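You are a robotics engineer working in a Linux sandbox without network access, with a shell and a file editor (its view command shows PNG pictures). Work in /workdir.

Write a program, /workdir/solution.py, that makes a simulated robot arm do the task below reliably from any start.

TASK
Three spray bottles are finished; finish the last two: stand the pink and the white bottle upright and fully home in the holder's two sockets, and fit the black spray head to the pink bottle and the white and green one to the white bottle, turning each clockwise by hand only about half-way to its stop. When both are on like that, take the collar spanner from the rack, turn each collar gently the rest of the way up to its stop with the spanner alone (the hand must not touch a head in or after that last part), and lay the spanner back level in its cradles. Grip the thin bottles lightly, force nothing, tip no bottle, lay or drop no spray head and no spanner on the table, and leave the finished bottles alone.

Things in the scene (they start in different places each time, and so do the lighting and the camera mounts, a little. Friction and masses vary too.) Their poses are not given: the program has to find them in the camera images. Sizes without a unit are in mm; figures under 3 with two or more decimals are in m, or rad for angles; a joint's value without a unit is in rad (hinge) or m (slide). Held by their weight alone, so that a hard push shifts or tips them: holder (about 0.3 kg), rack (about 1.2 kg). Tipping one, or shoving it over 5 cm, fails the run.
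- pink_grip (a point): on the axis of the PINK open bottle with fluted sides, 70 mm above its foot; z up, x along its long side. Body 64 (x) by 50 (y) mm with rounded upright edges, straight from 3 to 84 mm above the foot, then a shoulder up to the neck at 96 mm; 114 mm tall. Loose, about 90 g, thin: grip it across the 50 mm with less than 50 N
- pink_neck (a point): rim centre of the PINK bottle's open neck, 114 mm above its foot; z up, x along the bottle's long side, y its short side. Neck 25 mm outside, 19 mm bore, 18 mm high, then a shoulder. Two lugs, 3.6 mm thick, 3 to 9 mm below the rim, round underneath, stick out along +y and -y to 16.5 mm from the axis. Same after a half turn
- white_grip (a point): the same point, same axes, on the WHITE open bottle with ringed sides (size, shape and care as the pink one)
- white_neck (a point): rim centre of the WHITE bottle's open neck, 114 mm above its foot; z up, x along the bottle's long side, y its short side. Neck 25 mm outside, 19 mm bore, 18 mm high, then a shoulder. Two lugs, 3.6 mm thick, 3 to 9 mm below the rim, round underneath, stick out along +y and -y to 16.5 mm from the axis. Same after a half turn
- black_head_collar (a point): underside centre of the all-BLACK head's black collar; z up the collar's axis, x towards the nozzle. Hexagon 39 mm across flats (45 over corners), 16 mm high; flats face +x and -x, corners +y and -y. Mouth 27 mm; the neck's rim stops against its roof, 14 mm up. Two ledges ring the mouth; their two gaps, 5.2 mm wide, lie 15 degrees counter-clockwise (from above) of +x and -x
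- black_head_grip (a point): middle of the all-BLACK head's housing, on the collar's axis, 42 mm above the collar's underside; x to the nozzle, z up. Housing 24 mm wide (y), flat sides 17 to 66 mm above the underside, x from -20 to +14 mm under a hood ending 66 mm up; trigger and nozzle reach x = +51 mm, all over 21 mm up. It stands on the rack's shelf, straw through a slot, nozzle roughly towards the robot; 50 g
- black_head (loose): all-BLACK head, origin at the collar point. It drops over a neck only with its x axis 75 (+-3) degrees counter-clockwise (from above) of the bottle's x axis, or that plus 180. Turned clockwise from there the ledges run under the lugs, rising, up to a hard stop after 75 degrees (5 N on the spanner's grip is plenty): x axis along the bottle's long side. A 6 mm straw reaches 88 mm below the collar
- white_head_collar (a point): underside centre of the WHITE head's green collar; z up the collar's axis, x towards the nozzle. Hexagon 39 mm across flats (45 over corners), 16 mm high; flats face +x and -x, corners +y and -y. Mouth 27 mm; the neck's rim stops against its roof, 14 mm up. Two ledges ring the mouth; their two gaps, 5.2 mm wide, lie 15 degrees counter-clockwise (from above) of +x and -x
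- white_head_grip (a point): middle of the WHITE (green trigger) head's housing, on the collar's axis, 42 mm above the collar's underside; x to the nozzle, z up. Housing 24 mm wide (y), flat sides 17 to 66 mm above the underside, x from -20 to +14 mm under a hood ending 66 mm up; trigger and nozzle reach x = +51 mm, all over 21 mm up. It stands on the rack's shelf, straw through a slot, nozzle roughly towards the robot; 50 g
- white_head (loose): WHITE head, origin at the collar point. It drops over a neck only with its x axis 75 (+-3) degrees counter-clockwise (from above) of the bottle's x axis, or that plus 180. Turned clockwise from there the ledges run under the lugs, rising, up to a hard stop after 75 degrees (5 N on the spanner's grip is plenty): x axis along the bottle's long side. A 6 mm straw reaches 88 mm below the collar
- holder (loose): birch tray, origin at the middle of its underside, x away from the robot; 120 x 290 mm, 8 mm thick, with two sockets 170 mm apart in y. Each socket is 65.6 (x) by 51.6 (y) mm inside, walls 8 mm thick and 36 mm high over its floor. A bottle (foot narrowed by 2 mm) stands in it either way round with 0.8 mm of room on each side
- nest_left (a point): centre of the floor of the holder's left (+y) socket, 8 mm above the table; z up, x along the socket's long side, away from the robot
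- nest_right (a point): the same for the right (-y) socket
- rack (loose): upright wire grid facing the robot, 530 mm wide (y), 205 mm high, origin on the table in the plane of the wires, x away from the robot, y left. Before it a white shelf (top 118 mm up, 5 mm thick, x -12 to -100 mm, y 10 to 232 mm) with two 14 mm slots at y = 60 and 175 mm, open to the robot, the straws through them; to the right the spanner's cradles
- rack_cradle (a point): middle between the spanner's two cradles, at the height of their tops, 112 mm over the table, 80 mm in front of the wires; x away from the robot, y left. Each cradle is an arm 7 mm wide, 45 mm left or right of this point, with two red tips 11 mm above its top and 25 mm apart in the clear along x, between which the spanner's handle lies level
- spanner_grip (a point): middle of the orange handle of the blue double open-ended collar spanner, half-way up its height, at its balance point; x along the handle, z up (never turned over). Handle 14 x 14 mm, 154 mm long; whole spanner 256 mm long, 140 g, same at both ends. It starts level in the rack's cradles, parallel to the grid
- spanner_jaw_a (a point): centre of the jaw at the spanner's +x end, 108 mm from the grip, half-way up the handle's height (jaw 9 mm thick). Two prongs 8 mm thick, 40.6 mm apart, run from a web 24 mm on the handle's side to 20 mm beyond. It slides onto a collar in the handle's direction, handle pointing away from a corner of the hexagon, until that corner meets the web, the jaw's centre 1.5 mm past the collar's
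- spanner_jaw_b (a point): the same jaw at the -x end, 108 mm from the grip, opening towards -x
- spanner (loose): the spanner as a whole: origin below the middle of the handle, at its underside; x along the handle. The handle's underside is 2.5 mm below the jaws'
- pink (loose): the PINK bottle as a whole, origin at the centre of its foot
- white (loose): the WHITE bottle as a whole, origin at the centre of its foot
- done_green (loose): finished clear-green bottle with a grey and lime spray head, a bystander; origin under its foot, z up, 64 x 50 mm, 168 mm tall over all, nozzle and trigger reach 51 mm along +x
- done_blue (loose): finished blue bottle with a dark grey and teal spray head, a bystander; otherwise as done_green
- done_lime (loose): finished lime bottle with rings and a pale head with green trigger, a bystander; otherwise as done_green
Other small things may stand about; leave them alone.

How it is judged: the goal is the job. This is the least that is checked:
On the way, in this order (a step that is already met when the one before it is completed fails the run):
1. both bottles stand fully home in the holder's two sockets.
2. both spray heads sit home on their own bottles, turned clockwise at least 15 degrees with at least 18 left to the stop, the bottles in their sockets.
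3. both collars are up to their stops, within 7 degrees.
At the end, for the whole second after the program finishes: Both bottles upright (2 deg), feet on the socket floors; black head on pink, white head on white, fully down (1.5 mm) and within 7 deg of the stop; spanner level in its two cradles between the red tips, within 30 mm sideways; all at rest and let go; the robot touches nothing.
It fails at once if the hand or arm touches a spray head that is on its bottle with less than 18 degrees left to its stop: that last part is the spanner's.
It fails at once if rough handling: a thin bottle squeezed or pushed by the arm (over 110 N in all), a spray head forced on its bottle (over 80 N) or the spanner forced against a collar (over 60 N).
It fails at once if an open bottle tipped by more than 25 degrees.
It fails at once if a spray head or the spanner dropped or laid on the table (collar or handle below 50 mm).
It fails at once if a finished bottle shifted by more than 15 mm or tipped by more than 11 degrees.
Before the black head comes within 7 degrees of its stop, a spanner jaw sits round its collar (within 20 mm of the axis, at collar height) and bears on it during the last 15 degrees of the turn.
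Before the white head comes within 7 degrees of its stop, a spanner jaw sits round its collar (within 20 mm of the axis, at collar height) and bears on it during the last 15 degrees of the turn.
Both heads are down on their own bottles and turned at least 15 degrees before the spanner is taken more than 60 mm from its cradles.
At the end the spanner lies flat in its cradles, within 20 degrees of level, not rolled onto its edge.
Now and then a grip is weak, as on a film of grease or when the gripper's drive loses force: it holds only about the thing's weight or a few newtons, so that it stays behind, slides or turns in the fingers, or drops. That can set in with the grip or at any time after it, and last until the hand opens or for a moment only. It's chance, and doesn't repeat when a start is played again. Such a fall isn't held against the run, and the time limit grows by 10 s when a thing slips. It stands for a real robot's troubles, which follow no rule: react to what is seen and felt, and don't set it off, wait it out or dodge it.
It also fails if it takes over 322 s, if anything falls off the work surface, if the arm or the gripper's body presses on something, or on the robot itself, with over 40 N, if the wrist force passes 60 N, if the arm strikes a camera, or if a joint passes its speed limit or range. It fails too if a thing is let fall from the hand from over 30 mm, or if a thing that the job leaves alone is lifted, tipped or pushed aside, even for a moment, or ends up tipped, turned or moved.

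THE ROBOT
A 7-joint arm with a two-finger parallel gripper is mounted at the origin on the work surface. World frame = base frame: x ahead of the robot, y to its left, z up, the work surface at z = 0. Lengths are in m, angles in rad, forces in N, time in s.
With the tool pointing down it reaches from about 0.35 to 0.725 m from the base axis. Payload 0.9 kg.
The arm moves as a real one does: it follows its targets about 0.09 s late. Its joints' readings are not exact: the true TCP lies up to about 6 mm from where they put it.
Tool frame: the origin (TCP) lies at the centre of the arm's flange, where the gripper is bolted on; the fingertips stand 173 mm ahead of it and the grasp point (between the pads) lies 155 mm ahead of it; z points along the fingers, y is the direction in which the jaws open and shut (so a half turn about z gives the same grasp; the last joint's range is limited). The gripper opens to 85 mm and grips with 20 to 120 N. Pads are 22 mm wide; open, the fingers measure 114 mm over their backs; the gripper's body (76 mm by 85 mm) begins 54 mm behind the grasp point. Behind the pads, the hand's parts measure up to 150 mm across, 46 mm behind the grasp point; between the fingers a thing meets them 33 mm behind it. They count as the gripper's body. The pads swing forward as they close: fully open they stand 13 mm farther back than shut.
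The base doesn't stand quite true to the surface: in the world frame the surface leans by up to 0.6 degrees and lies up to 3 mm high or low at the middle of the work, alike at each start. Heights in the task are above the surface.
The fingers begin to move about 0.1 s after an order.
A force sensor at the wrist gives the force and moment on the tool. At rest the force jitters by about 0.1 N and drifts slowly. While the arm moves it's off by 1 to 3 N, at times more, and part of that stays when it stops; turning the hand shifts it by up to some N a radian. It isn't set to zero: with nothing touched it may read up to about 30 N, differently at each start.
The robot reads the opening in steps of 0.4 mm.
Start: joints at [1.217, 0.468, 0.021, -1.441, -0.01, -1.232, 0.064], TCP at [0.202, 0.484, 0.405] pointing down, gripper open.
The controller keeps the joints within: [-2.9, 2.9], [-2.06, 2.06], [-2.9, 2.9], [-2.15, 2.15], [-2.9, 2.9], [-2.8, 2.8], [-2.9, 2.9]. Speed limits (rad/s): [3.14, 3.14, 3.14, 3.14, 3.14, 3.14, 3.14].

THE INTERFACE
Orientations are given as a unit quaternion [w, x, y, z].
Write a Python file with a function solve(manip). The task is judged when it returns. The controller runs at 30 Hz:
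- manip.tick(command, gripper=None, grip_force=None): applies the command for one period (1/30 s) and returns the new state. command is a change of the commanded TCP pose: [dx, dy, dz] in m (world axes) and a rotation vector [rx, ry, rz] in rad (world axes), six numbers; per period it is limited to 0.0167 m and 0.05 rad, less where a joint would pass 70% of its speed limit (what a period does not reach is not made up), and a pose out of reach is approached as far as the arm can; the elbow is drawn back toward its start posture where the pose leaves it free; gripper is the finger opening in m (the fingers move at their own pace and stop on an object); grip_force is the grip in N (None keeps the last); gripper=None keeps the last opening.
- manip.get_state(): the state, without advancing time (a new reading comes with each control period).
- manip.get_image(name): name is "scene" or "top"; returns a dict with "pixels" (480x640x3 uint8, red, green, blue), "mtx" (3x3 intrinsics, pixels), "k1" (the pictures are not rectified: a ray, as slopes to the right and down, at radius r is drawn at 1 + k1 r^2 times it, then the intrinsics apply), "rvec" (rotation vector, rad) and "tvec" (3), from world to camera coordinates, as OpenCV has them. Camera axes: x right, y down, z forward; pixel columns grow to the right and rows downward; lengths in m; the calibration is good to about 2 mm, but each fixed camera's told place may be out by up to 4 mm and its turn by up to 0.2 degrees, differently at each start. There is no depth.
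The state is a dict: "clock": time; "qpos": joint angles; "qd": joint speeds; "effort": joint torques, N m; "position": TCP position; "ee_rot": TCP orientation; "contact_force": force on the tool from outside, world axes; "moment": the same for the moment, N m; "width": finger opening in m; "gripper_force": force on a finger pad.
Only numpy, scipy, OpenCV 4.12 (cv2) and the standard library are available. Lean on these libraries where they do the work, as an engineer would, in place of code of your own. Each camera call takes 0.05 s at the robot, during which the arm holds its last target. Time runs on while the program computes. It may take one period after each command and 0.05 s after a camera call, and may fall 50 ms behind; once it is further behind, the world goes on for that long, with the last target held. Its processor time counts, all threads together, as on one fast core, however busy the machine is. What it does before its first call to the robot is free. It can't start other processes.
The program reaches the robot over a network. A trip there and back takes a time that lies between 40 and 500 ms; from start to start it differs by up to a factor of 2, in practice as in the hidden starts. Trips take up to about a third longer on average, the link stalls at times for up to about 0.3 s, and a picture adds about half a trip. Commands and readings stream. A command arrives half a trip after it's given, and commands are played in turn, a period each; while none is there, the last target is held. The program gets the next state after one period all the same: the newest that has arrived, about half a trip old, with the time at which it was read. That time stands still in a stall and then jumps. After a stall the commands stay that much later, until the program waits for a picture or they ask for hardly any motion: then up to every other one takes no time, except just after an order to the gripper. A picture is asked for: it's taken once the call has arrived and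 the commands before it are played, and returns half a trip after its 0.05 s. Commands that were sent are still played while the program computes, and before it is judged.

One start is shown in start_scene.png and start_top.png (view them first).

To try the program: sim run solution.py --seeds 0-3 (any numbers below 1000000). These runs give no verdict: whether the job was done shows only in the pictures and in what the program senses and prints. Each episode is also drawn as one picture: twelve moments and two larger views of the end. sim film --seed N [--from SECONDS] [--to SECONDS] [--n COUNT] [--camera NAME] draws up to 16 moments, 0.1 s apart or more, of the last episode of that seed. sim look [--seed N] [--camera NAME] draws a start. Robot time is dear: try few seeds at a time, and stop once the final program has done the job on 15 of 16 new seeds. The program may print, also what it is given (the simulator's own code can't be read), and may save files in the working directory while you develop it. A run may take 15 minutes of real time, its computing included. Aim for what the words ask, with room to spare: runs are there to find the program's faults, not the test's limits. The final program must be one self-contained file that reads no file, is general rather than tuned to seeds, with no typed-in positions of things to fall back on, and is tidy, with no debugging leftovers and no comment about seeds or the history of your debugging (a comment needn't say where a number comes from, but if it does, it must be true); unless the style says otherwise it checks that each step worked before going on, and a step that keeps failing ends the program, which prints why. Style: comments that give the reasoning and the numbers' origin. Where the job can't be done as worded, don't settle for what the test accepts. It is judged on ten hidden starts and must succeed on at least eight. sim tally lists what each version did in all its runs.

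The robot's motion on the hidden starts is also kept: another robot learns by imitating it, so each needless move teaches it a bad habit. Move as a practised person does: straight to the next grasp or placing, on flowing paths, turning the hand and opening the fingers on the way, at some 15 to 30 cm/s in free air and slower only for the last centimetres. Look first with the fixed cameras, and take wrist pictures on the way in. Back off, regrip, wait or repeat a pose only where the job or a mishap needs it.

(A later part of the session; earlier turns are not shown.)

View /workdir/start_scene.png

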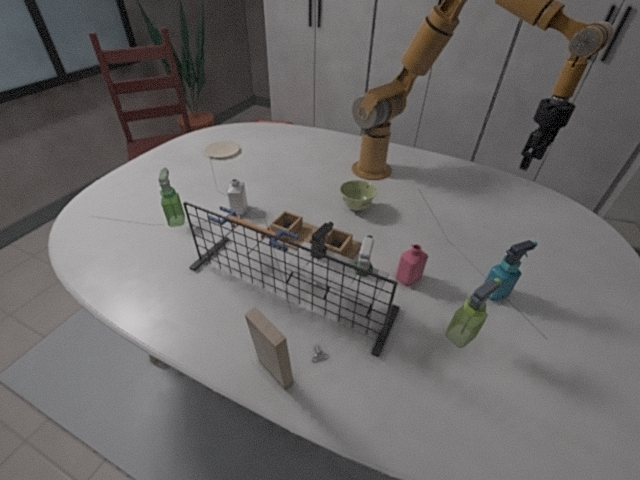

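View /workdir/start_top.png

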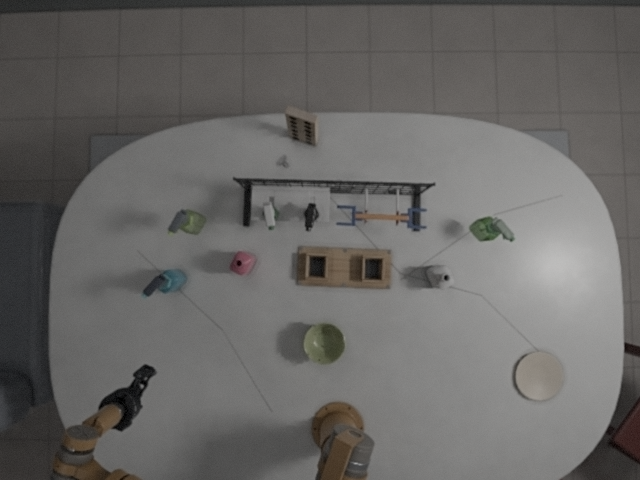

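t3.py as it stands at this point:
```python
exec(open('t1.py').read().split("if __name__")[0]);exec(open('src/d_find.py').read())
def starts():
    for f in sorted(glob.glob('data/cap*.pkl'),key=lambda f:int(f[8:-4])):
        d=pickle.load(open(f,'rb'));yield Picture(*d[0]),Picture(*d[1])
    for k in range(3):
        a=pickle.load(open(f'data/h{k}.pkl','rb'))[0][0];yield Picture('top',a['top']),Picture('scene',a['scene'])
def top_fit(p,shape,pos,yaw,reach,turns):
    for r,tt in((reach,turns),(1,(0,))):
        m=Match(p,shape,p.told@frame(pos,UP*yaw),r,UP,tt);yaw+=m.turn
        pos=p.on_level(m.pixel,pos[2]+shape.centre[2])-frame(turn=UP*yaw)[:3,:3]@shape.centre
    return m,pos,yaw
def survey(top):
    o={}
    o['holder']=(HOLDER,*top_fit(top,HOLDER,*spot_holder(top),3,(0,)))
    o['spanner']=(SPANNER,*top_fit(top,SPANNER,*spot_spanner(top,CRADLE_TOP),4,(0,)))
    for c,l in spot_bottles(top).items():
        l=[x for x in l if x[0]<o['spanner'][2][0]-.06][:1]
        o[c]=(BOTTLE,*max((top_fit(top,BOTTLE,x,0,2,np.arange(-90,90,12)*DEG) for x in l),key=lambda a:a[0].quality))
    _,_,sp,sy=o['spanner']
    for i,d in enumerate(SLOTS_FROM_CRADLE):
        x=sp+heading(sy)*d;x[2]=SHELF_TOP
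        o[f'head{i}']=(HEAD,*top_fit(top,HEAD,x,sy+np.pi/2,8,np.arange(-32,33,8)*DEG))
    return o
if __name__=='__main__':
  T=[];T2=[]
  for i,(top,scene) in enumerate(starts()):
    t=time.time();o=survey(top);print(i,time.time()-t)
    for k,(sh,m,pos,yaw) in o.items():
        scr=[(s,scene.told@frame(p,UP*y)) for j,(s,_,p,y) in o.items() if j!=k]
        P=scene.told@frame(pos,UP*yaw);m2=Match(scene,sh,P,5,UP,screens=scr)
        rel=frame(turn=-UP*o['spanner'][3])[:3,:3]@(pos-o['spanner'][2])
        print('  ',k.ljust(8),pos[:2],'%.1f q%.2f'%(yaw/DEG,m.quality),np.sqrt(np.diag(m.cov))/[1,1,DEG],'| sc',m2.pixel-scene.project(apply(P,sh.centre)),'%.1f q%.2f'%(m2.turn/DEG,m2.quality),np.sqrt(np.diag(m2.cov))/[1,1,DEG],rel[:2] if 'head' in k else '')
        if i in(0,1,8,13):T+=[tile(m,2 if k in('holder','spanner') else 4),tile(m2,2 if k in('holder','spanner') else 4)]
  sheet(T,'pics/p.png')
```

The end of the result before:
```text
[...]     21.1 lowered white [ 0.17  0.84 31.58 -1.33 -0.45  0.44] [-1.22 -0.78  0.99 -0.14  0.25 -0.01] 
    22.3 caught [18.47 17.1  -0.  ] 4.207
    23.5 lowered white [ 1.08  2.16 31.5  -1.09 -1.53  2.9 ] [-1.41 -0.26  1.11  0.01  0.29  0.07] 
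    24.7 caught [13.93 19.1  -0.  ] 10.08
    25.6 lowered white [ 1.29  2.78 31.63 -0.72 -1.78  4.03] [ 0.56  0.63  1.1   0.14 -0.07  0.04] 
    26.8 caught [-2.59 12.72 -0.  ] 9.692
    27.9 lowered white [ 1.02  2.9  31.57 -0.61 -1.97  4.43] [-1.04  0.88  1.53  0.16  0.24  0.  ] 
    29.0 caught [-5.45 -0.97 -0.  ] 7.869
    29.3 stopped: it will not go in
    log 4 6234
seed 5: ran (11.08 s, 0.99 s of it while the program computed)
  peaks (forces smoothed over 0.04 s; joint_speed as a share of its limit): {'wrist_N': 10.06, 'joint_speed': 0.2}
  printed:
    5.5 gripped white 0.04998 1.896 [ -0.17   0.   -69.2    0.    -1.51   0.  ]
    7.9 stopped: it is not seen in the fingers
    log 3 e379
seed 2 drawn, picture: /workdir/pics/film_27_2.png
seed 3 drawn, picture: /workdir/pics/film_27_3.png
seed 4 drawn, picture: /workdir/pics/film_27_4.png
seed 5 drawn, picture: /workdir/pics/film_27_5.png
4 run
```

```bash
cd /workdir; python3 show.py f 4 8 30; cp pics/p.png pics/p2.png; python3 show.py i 3 5; python3 show.py t 4 0 | tail -22;  python3 show.py t 5 5 30; python3 - <<'E'
import pickle,numpy as np
np.set_printoptions(precision=3,suppress=True,linewidth=200)
for k,a,b in((3,4.3,8),(5,66,71)):
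  L=pickle.load(open(f'data/r{k}.pkl','rb'));last=None
  for c,g,s in L['states']:
    if a<s['clock']<b and (last is None or abs(s['gripper_force']-last)>1):print(s['clock'],s['width'],round(s['gripper_force'],1),s['position']);last=s['gripper_force']
E
```

View /workdir/pics/p2.png

View /workdir/pics/p.png

```text
1.2 top   pink       1 q0.48 d0.3 [ -0.88  -0.4  -23.43] [0.04 0.04 0.38]
1.2 top   pink       1 q0.46 d0.0 [-0.11 -0.06 -0.2 ] [0.05 0.04 0.36]
1.4 top   white      1 q0.27 d0.3 [-0.36 -0.28 25.98] [0.05 0.05 0.4 ]
1.4 top   white      1 q0.27 d0.0 [ 0.1  -0.07  0.65] [0.05 0.05 0.35]
1.4 top   black head 1 q0.64 d0.3 [ 1.8   0.27 -2.24] [0.03 0.04 0.16]
1.4 top   black head 1 q0.64 d0.0 [-0.08  0.04  0.1 ] [0.04 0.04 0.18]
1.5 top   white head 1 q0.74 d0.3 [ 1.18  0.88 -5.26] [0.03 0.04 0.17]
1.5 top   white head 1 q0.74 d0.0 [-0.   -0.08  0.47] [0.03 0.04 0.16]
1.5 scene holder     1 q0.56 d1.3 [ 0.26 -0.11  0.58] [0.02 0.02 0.05]
1.5 scene spanner    1 q0.47 d1.8 [-0.67  0.35  0.03] [0.05 0.03 0.06]
1.6 scene pink       1 q0.68 d2.2 [-0.63  0.19 -1.69] [0.03 0.03 0.4 ]
1.6 scene white      1 q0.42 d2.1 [ 0.49 -0.43  2.44] [0.04 0.04 0.28]
1.6 scene black head 1 q0.48 d1.8 [-0.09 -0.05  1.7 ] [0.05 0.04 0.21]
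1.6 scene white head 1 q0.53 d1.3 [-0.32  0.06  0.59] [0.04 0.03 0.19]
1.7 scene hand       1 q0.59 d0.3 [-0.23  0.15] [0.02 0.03]
1.7 top   hand       1 q0.72 d1.5 [-0.74 -0.24] [0.02 0.02]
6.2 scene hand       1 q0.69 d1.0 [ 0.21 -0.22] [0.01 0.02]
6.2 scene holder     1 q0.56 d1.1 [0.19 0.03 0.19] [0.03 0.02 0.05]
6.2 top   hand       1 q0.75 d0.7 [-0.02  0.25] [0.03 0.02]
6.2 top   holder     1 q0.64 d1.1 [ 0.13 -0.13 -0.16] [0.02 0.03 0.03]
8.8 scene hand       1 q0.53 d0.4 [ 0.01 -0.07] [0.01 0.02]
8.9 scene white      0 q0.49 d1.3 [ 0.13 -0.35  0.31] [0.05 0.06 0.2 ]
5.0 scene hand       1 q0.73 d0.9 [0.1  0.22] [0.01 0.01]
5.0 scene holder     1 q0.63 d0.5 [ 0.09 -0.02  0.04] [0.02 0.02 0.04]
5.1 top   hand       1 q0.76 d0.3 [-0.08 -0.  ] [0.02 0.02]
5.1 top   holder     1 q0.67 d1.1 [ 0.1  -0.12 -0.27] [0.02 0.03 0.03]
7.5 scene hand       1 q0.59 d1.5 [0.29 0.11] [0.01 0.02]
7.5 scene pink       0 q0.47 d1.5 [ 0.13 -0.46  0.09] [0.05 0.07 0.3 ]
18.2 scene hand       1 q0.72 d1.1 [0.14 0.21] [0.01 0.01]
18.2 scene holder     1 q0.53 d0.5 [0.05 0.12 0.05] [0.03 0.04 0.08]
18.2 scene pink       1 q0.63 d1.6 [-0.21  0.3 ] [0.04 0.03]
18.2 top   hand       1 q0.67 d0.7 [-0.   -0.28] [0.07 0.06]
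18.3 top   holder     1 q0.30 d4.4 [-0.35  1.22  0.5 ] [0.04 0.06 0.1 ]
18.3 top   pink       1 q0.32 d1.8 [ 0.22 -0.46] [0.06 0.06]
20.6 scene hand       1 q0.63 d0.3 [-0.04 -0.02] [0.01 0.02]
20.6 scene white      0 q0.47 d2.4 [-0.16 -0.57  2.2 ] [0.06 0.08 0.3 ]
4.325 0.071616 0.0 [0.499 0.288 0.221]
4.4833 0.049982 27.9 [0.499 0.288 0.221]
5.4833 0.049982 1.9 [0.499 0.288 0.221]
6.2167 0.048863000000000004 34.5 [0.499 0.273 0.248]
66.025 0.012309 81.6 [ 0.374 -0.131  0.272]
```

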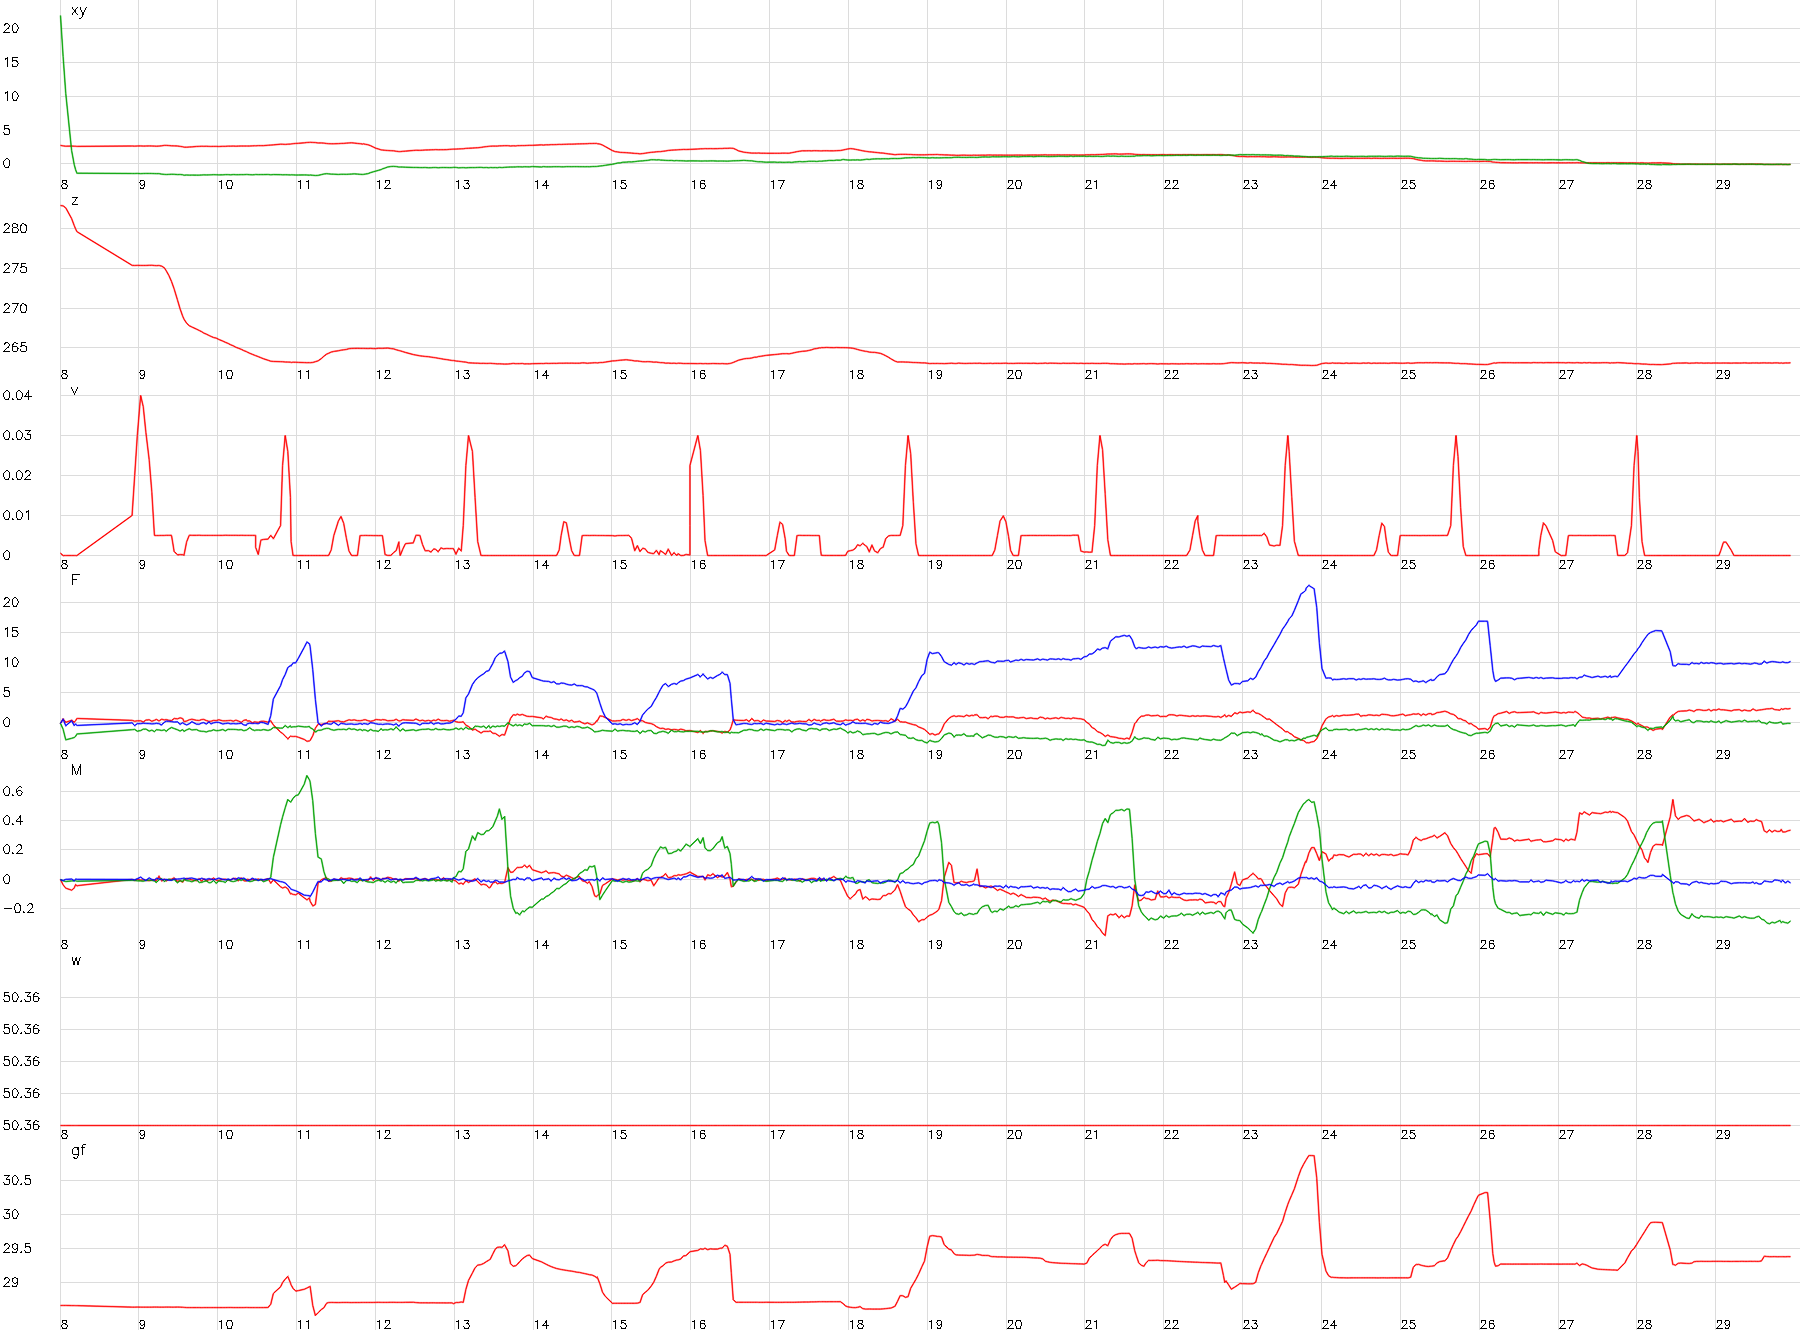

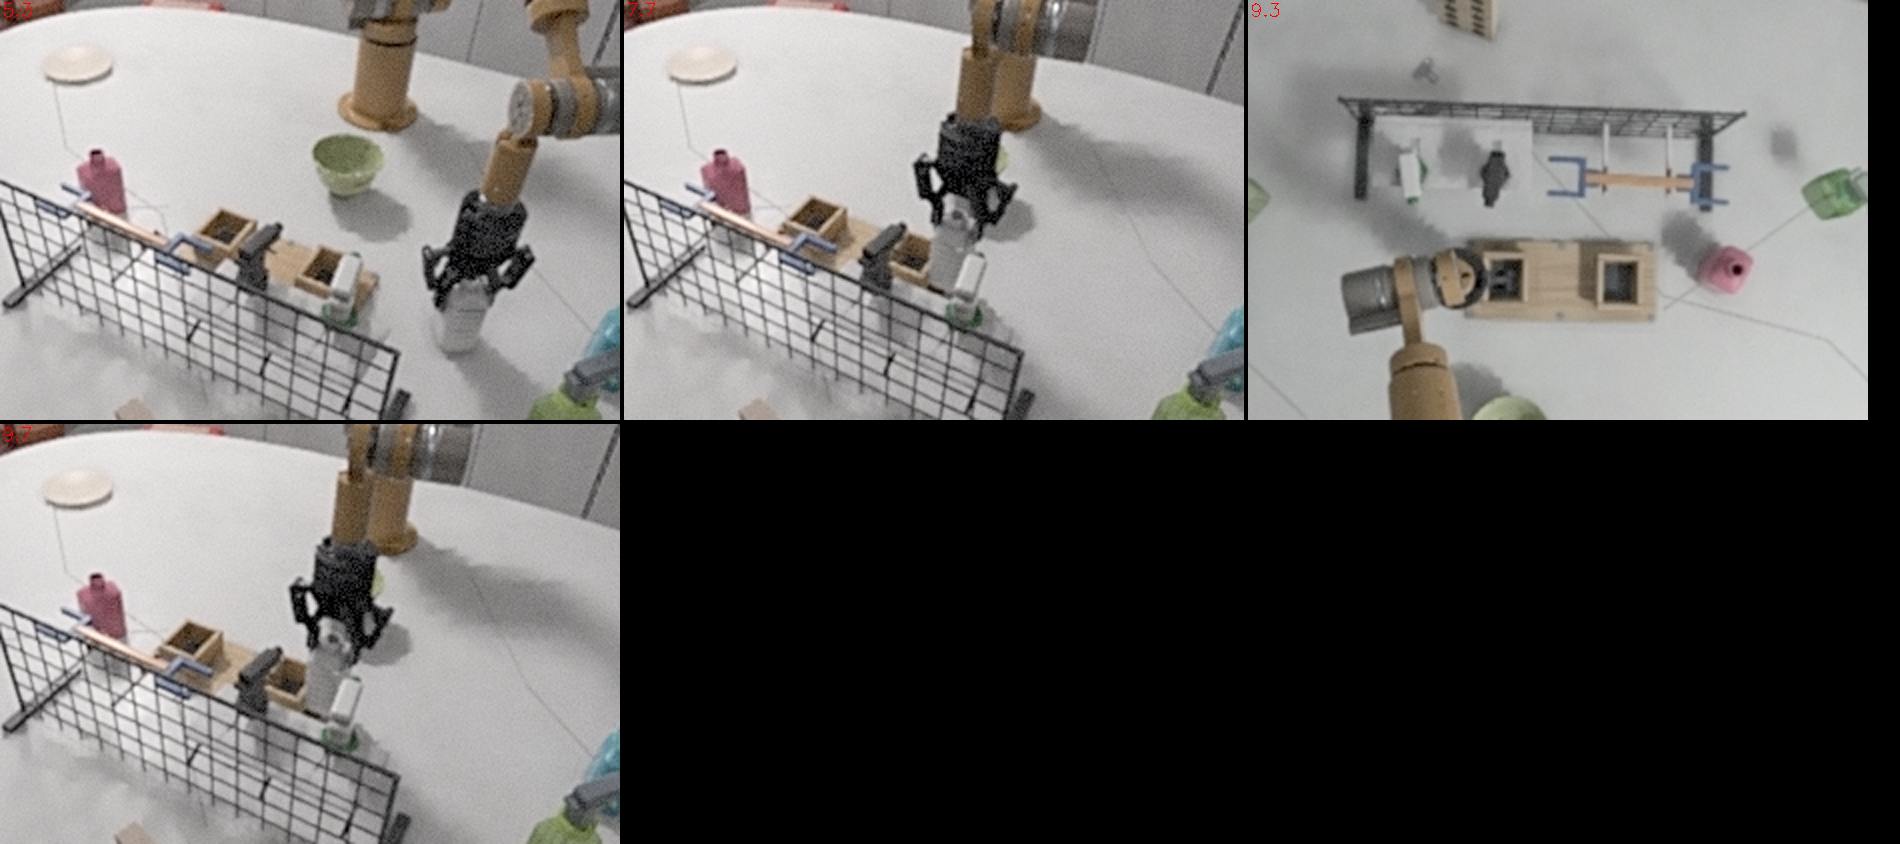

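```bash
cd /workdir; cat > t5.py <<'E'
exec(open("t3.py").read().split("\nif __name__")[0])
import sys
# geometry check: for each logged run, re-fit things with the final camera estimates
for k in map(int,sys.argv[1:]):
    L=pickle.load(open(f'data/r{k}.pkl','rb'));print('run',k)
    for f in L['fits']:
        if f['name']=='hand' or f['carrier'].get(f['name'])=='hand':
            if f['name']=='hand' and f['sd'][:2].max()>.05: continue
            n,im,s=L['pics'][f['npic']];p=Picture(n,im)
            sh={'hand':hand_shape(round(f['opening']*1e3)),'spanner':SPANNER,'pink':BOTTLE,'white':BOTTLE}.get(f['name'],HEAD_AND_STRAW)
            if f['name'] not in('hand','spanner'):
                print('   %.0f'%f['t'],n,f['name'],f['su'],f['sd']/[1,1,DEG],'q%.2f'%f['q']);continue
            V=f['view'];lk=link_frames(f['qpos']);T=inverse(frame([0,0,.003],[-.0095,-.0015,0]))
            scr=[(s_,V@lk[j]) for j,s_ in ARM_LINKS.items()]
            if f['name']=='spanner':scr.append((hand_shape(12),V@lk[-1]@GRIP))
            m=Match(p,sh,V@f['start'],2,UP,screens=scr)
            print('%.0f'%f['t'],n,f['name'],'yaw %.0f'%(np.arctan2(f['start'][1,0],f['start'][0,0])/DEG),f['su'],'dyaw %.2f +- %.2f'%(m.turn/DEG,np.sqrt(m.cov[2,2])/DEG))
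E
python3 t5.py 5 6; python3 show.py m 6 18 57 >/dev/null
```

View /workdir/pics/p.png

```text
run 5
1 scene hand yaw 67 [0.184 0.497] dyaw -0.20 +- 0.04
1 top hand yaw 67 [-0.061 -1.447] dyaw 0.24 +- 0.05
5 scene hand yaw 19 [0.097 0.225] dyaw 0.16 +- 0.05
5 top hand yaw 19 [-0.081 -0.003] dyaw -0.28 +- 0.12
7 scene hand yaw -4 [0.289 0.106] dyaw -0.16 +- 0.08
   8 scene pink [ 0.128 -0.456  0.088] [0.046 0.068 0.301] q0.47
18 scene hand yaw 12 [0.145 0.212] dyaw -0.11 +- 0.07
21 scene hand yaw -4 [-0.035 -0.019] dyaw -0.32 +- 0.06
   21 scene white [-0.162 -0.568  2.2  ] [0.064 0.077 0.301] q0.47
33 scene hand yaw 0 [0.138 0.233] dyaw -0.42 +- 0.14
33 top hand yaw 0 [0.025 0.104] dyaw 0.16 +- 0.22
36 scene hand yaw 71 [-0.176  0.247] dyaw 0.38 +- 0.10
   36 scene white head [-0.249 -0.101  0.266] [0.022 0.037 0.139] q0.74
45 scene hand yaw -14 [-0.033 -0.019] dyaw 0.22 +- 0.08
45 top hand yaw -14 [0.159 0.172] dyaw 1.01 +- 0.17
48 scene hand yaw 71 [-0.184  0.012] dyaw -0.16 +- 0.09
   49 scene black head [-0.331 -0.39  -0.349] [0.034 0.06  0.142] q0.52
60 scene hand yaw 64 [0.132 0.159] dyaw 1.06 +- 0.12
60 scene spanner yaw 64 [-0.206 -0.015 -0.142] dyaw -0.24 +- 0.05
71 scene hand yaw -57 [ 0.147 -0.079] dyaw -0.11 +- 0.07
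71 top hand yaw -57 [-0.087  0.032] dyaw 0.17 +- 0.09
71 scene spanner yaw -57 [-0.732  1.031 -0.552] dyaw -0.51 +- 0.04
71 scene spanner yaw -57 [-0.732  1.029 -0.55 ] dyaw -0.52 +- 0.04
71 scene spanner yaw -57 [ 0.035 -0.007 -0.022] dyaw 0.11 +- 0.04
80 scene hand yaw -93 [0.142 0.102] dyaw 1.19 +- 0.10
80 scene spanner yaw -93 [0.643 0.119 0.333] dyaw 0.24 +- 0.04
84 scene hand yaw -93 [-0.069 -0.225] dyaw 0.59 +- 0.05
run 6
2 scene hand yaw 67 [-0.922  0.483] dyaw 0.13 +- 0.05
2 top hand yaw 67 [-0.556 -0.543] dyaw -0.12 +- 0.05
5 scene hand yaw 21 [ 0.075 -0.111] dyaw -0.03 +- 0.05
6 top hand yaw 21 [-0.369  0.078] dyaw 0.71 +- 0.14
8 scene hand yaw 1 [-0.072  0.101] dyaw 0.31 +- 0.08
   8 scene white [-0.007 -0.466  0.768] [0.046 0.061 0.253] q0.48
24 scene hand yaw -11 [-0.044  0.02 ] dyaw -0.53 +- 0.06
27 scene hand yaw 1 [-0.208 -0.048] dyaw 0.12 +- 0.06
   27 scene pink [-0.538 -0.672  0.324] [0.04  0.073 0.27 ] q0.61
38 scene hand yaw -1 [0.235 0.239] dyaw 0.49 +- 0.09
38 top hand yaw -1 [-0.013  0.113] dyaw -0.28 +- 0.21
41 scene hand yaw 76 [-0.379  0.229] dyaw 0.59 +- 0.08
   41 scene black head [-0.287 -0.353  0.288] [0.018 0.03  0.094] q0.77
53 scene hand yaw 11 [-0.078 -0.047] dyaw 0.32 +- 0.08
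53 top hand yaw 11 [0.195 0.218] dyaw -0.24 +- 0.13
56 scene hand yaw 76 [-0.025 -0.158] dyaw 0.14 +- 0.08
   56 scene white head [ 0.119 -0.256  0.172] [0.049 0.079 0.157] q0.43
71 scene hand yaw 68 [0.048 0.043] dyaw 1.58 +- 0.11
71 scene spanner yaw 68 [ 0.039  0.044 -0.166] dyaw 0.02 +- 0.04
82 scene hand yaw -50 [0.005 0.284] dyaw -0.56 +- 0.10
82 top hand yaw -50 [-0.188 -0.097] dyaw -0.03 +- 0.09
82 scene spanner yaw -50 [-1.004 -0.198 -0.507] dyaw -0.53 +- 0.04
92 scene hand yaw -92 [ 0.039 -0.072] dyaw 1.22 +- 0.09
93 scene spanner yaw -92 [-0.055 -0.396  0.08 ] dyaw -0.01 +- 0.05
96 scene hand yaw -92 [ 0.078 -0.169] dyaw 0.55 +- 0.06
```

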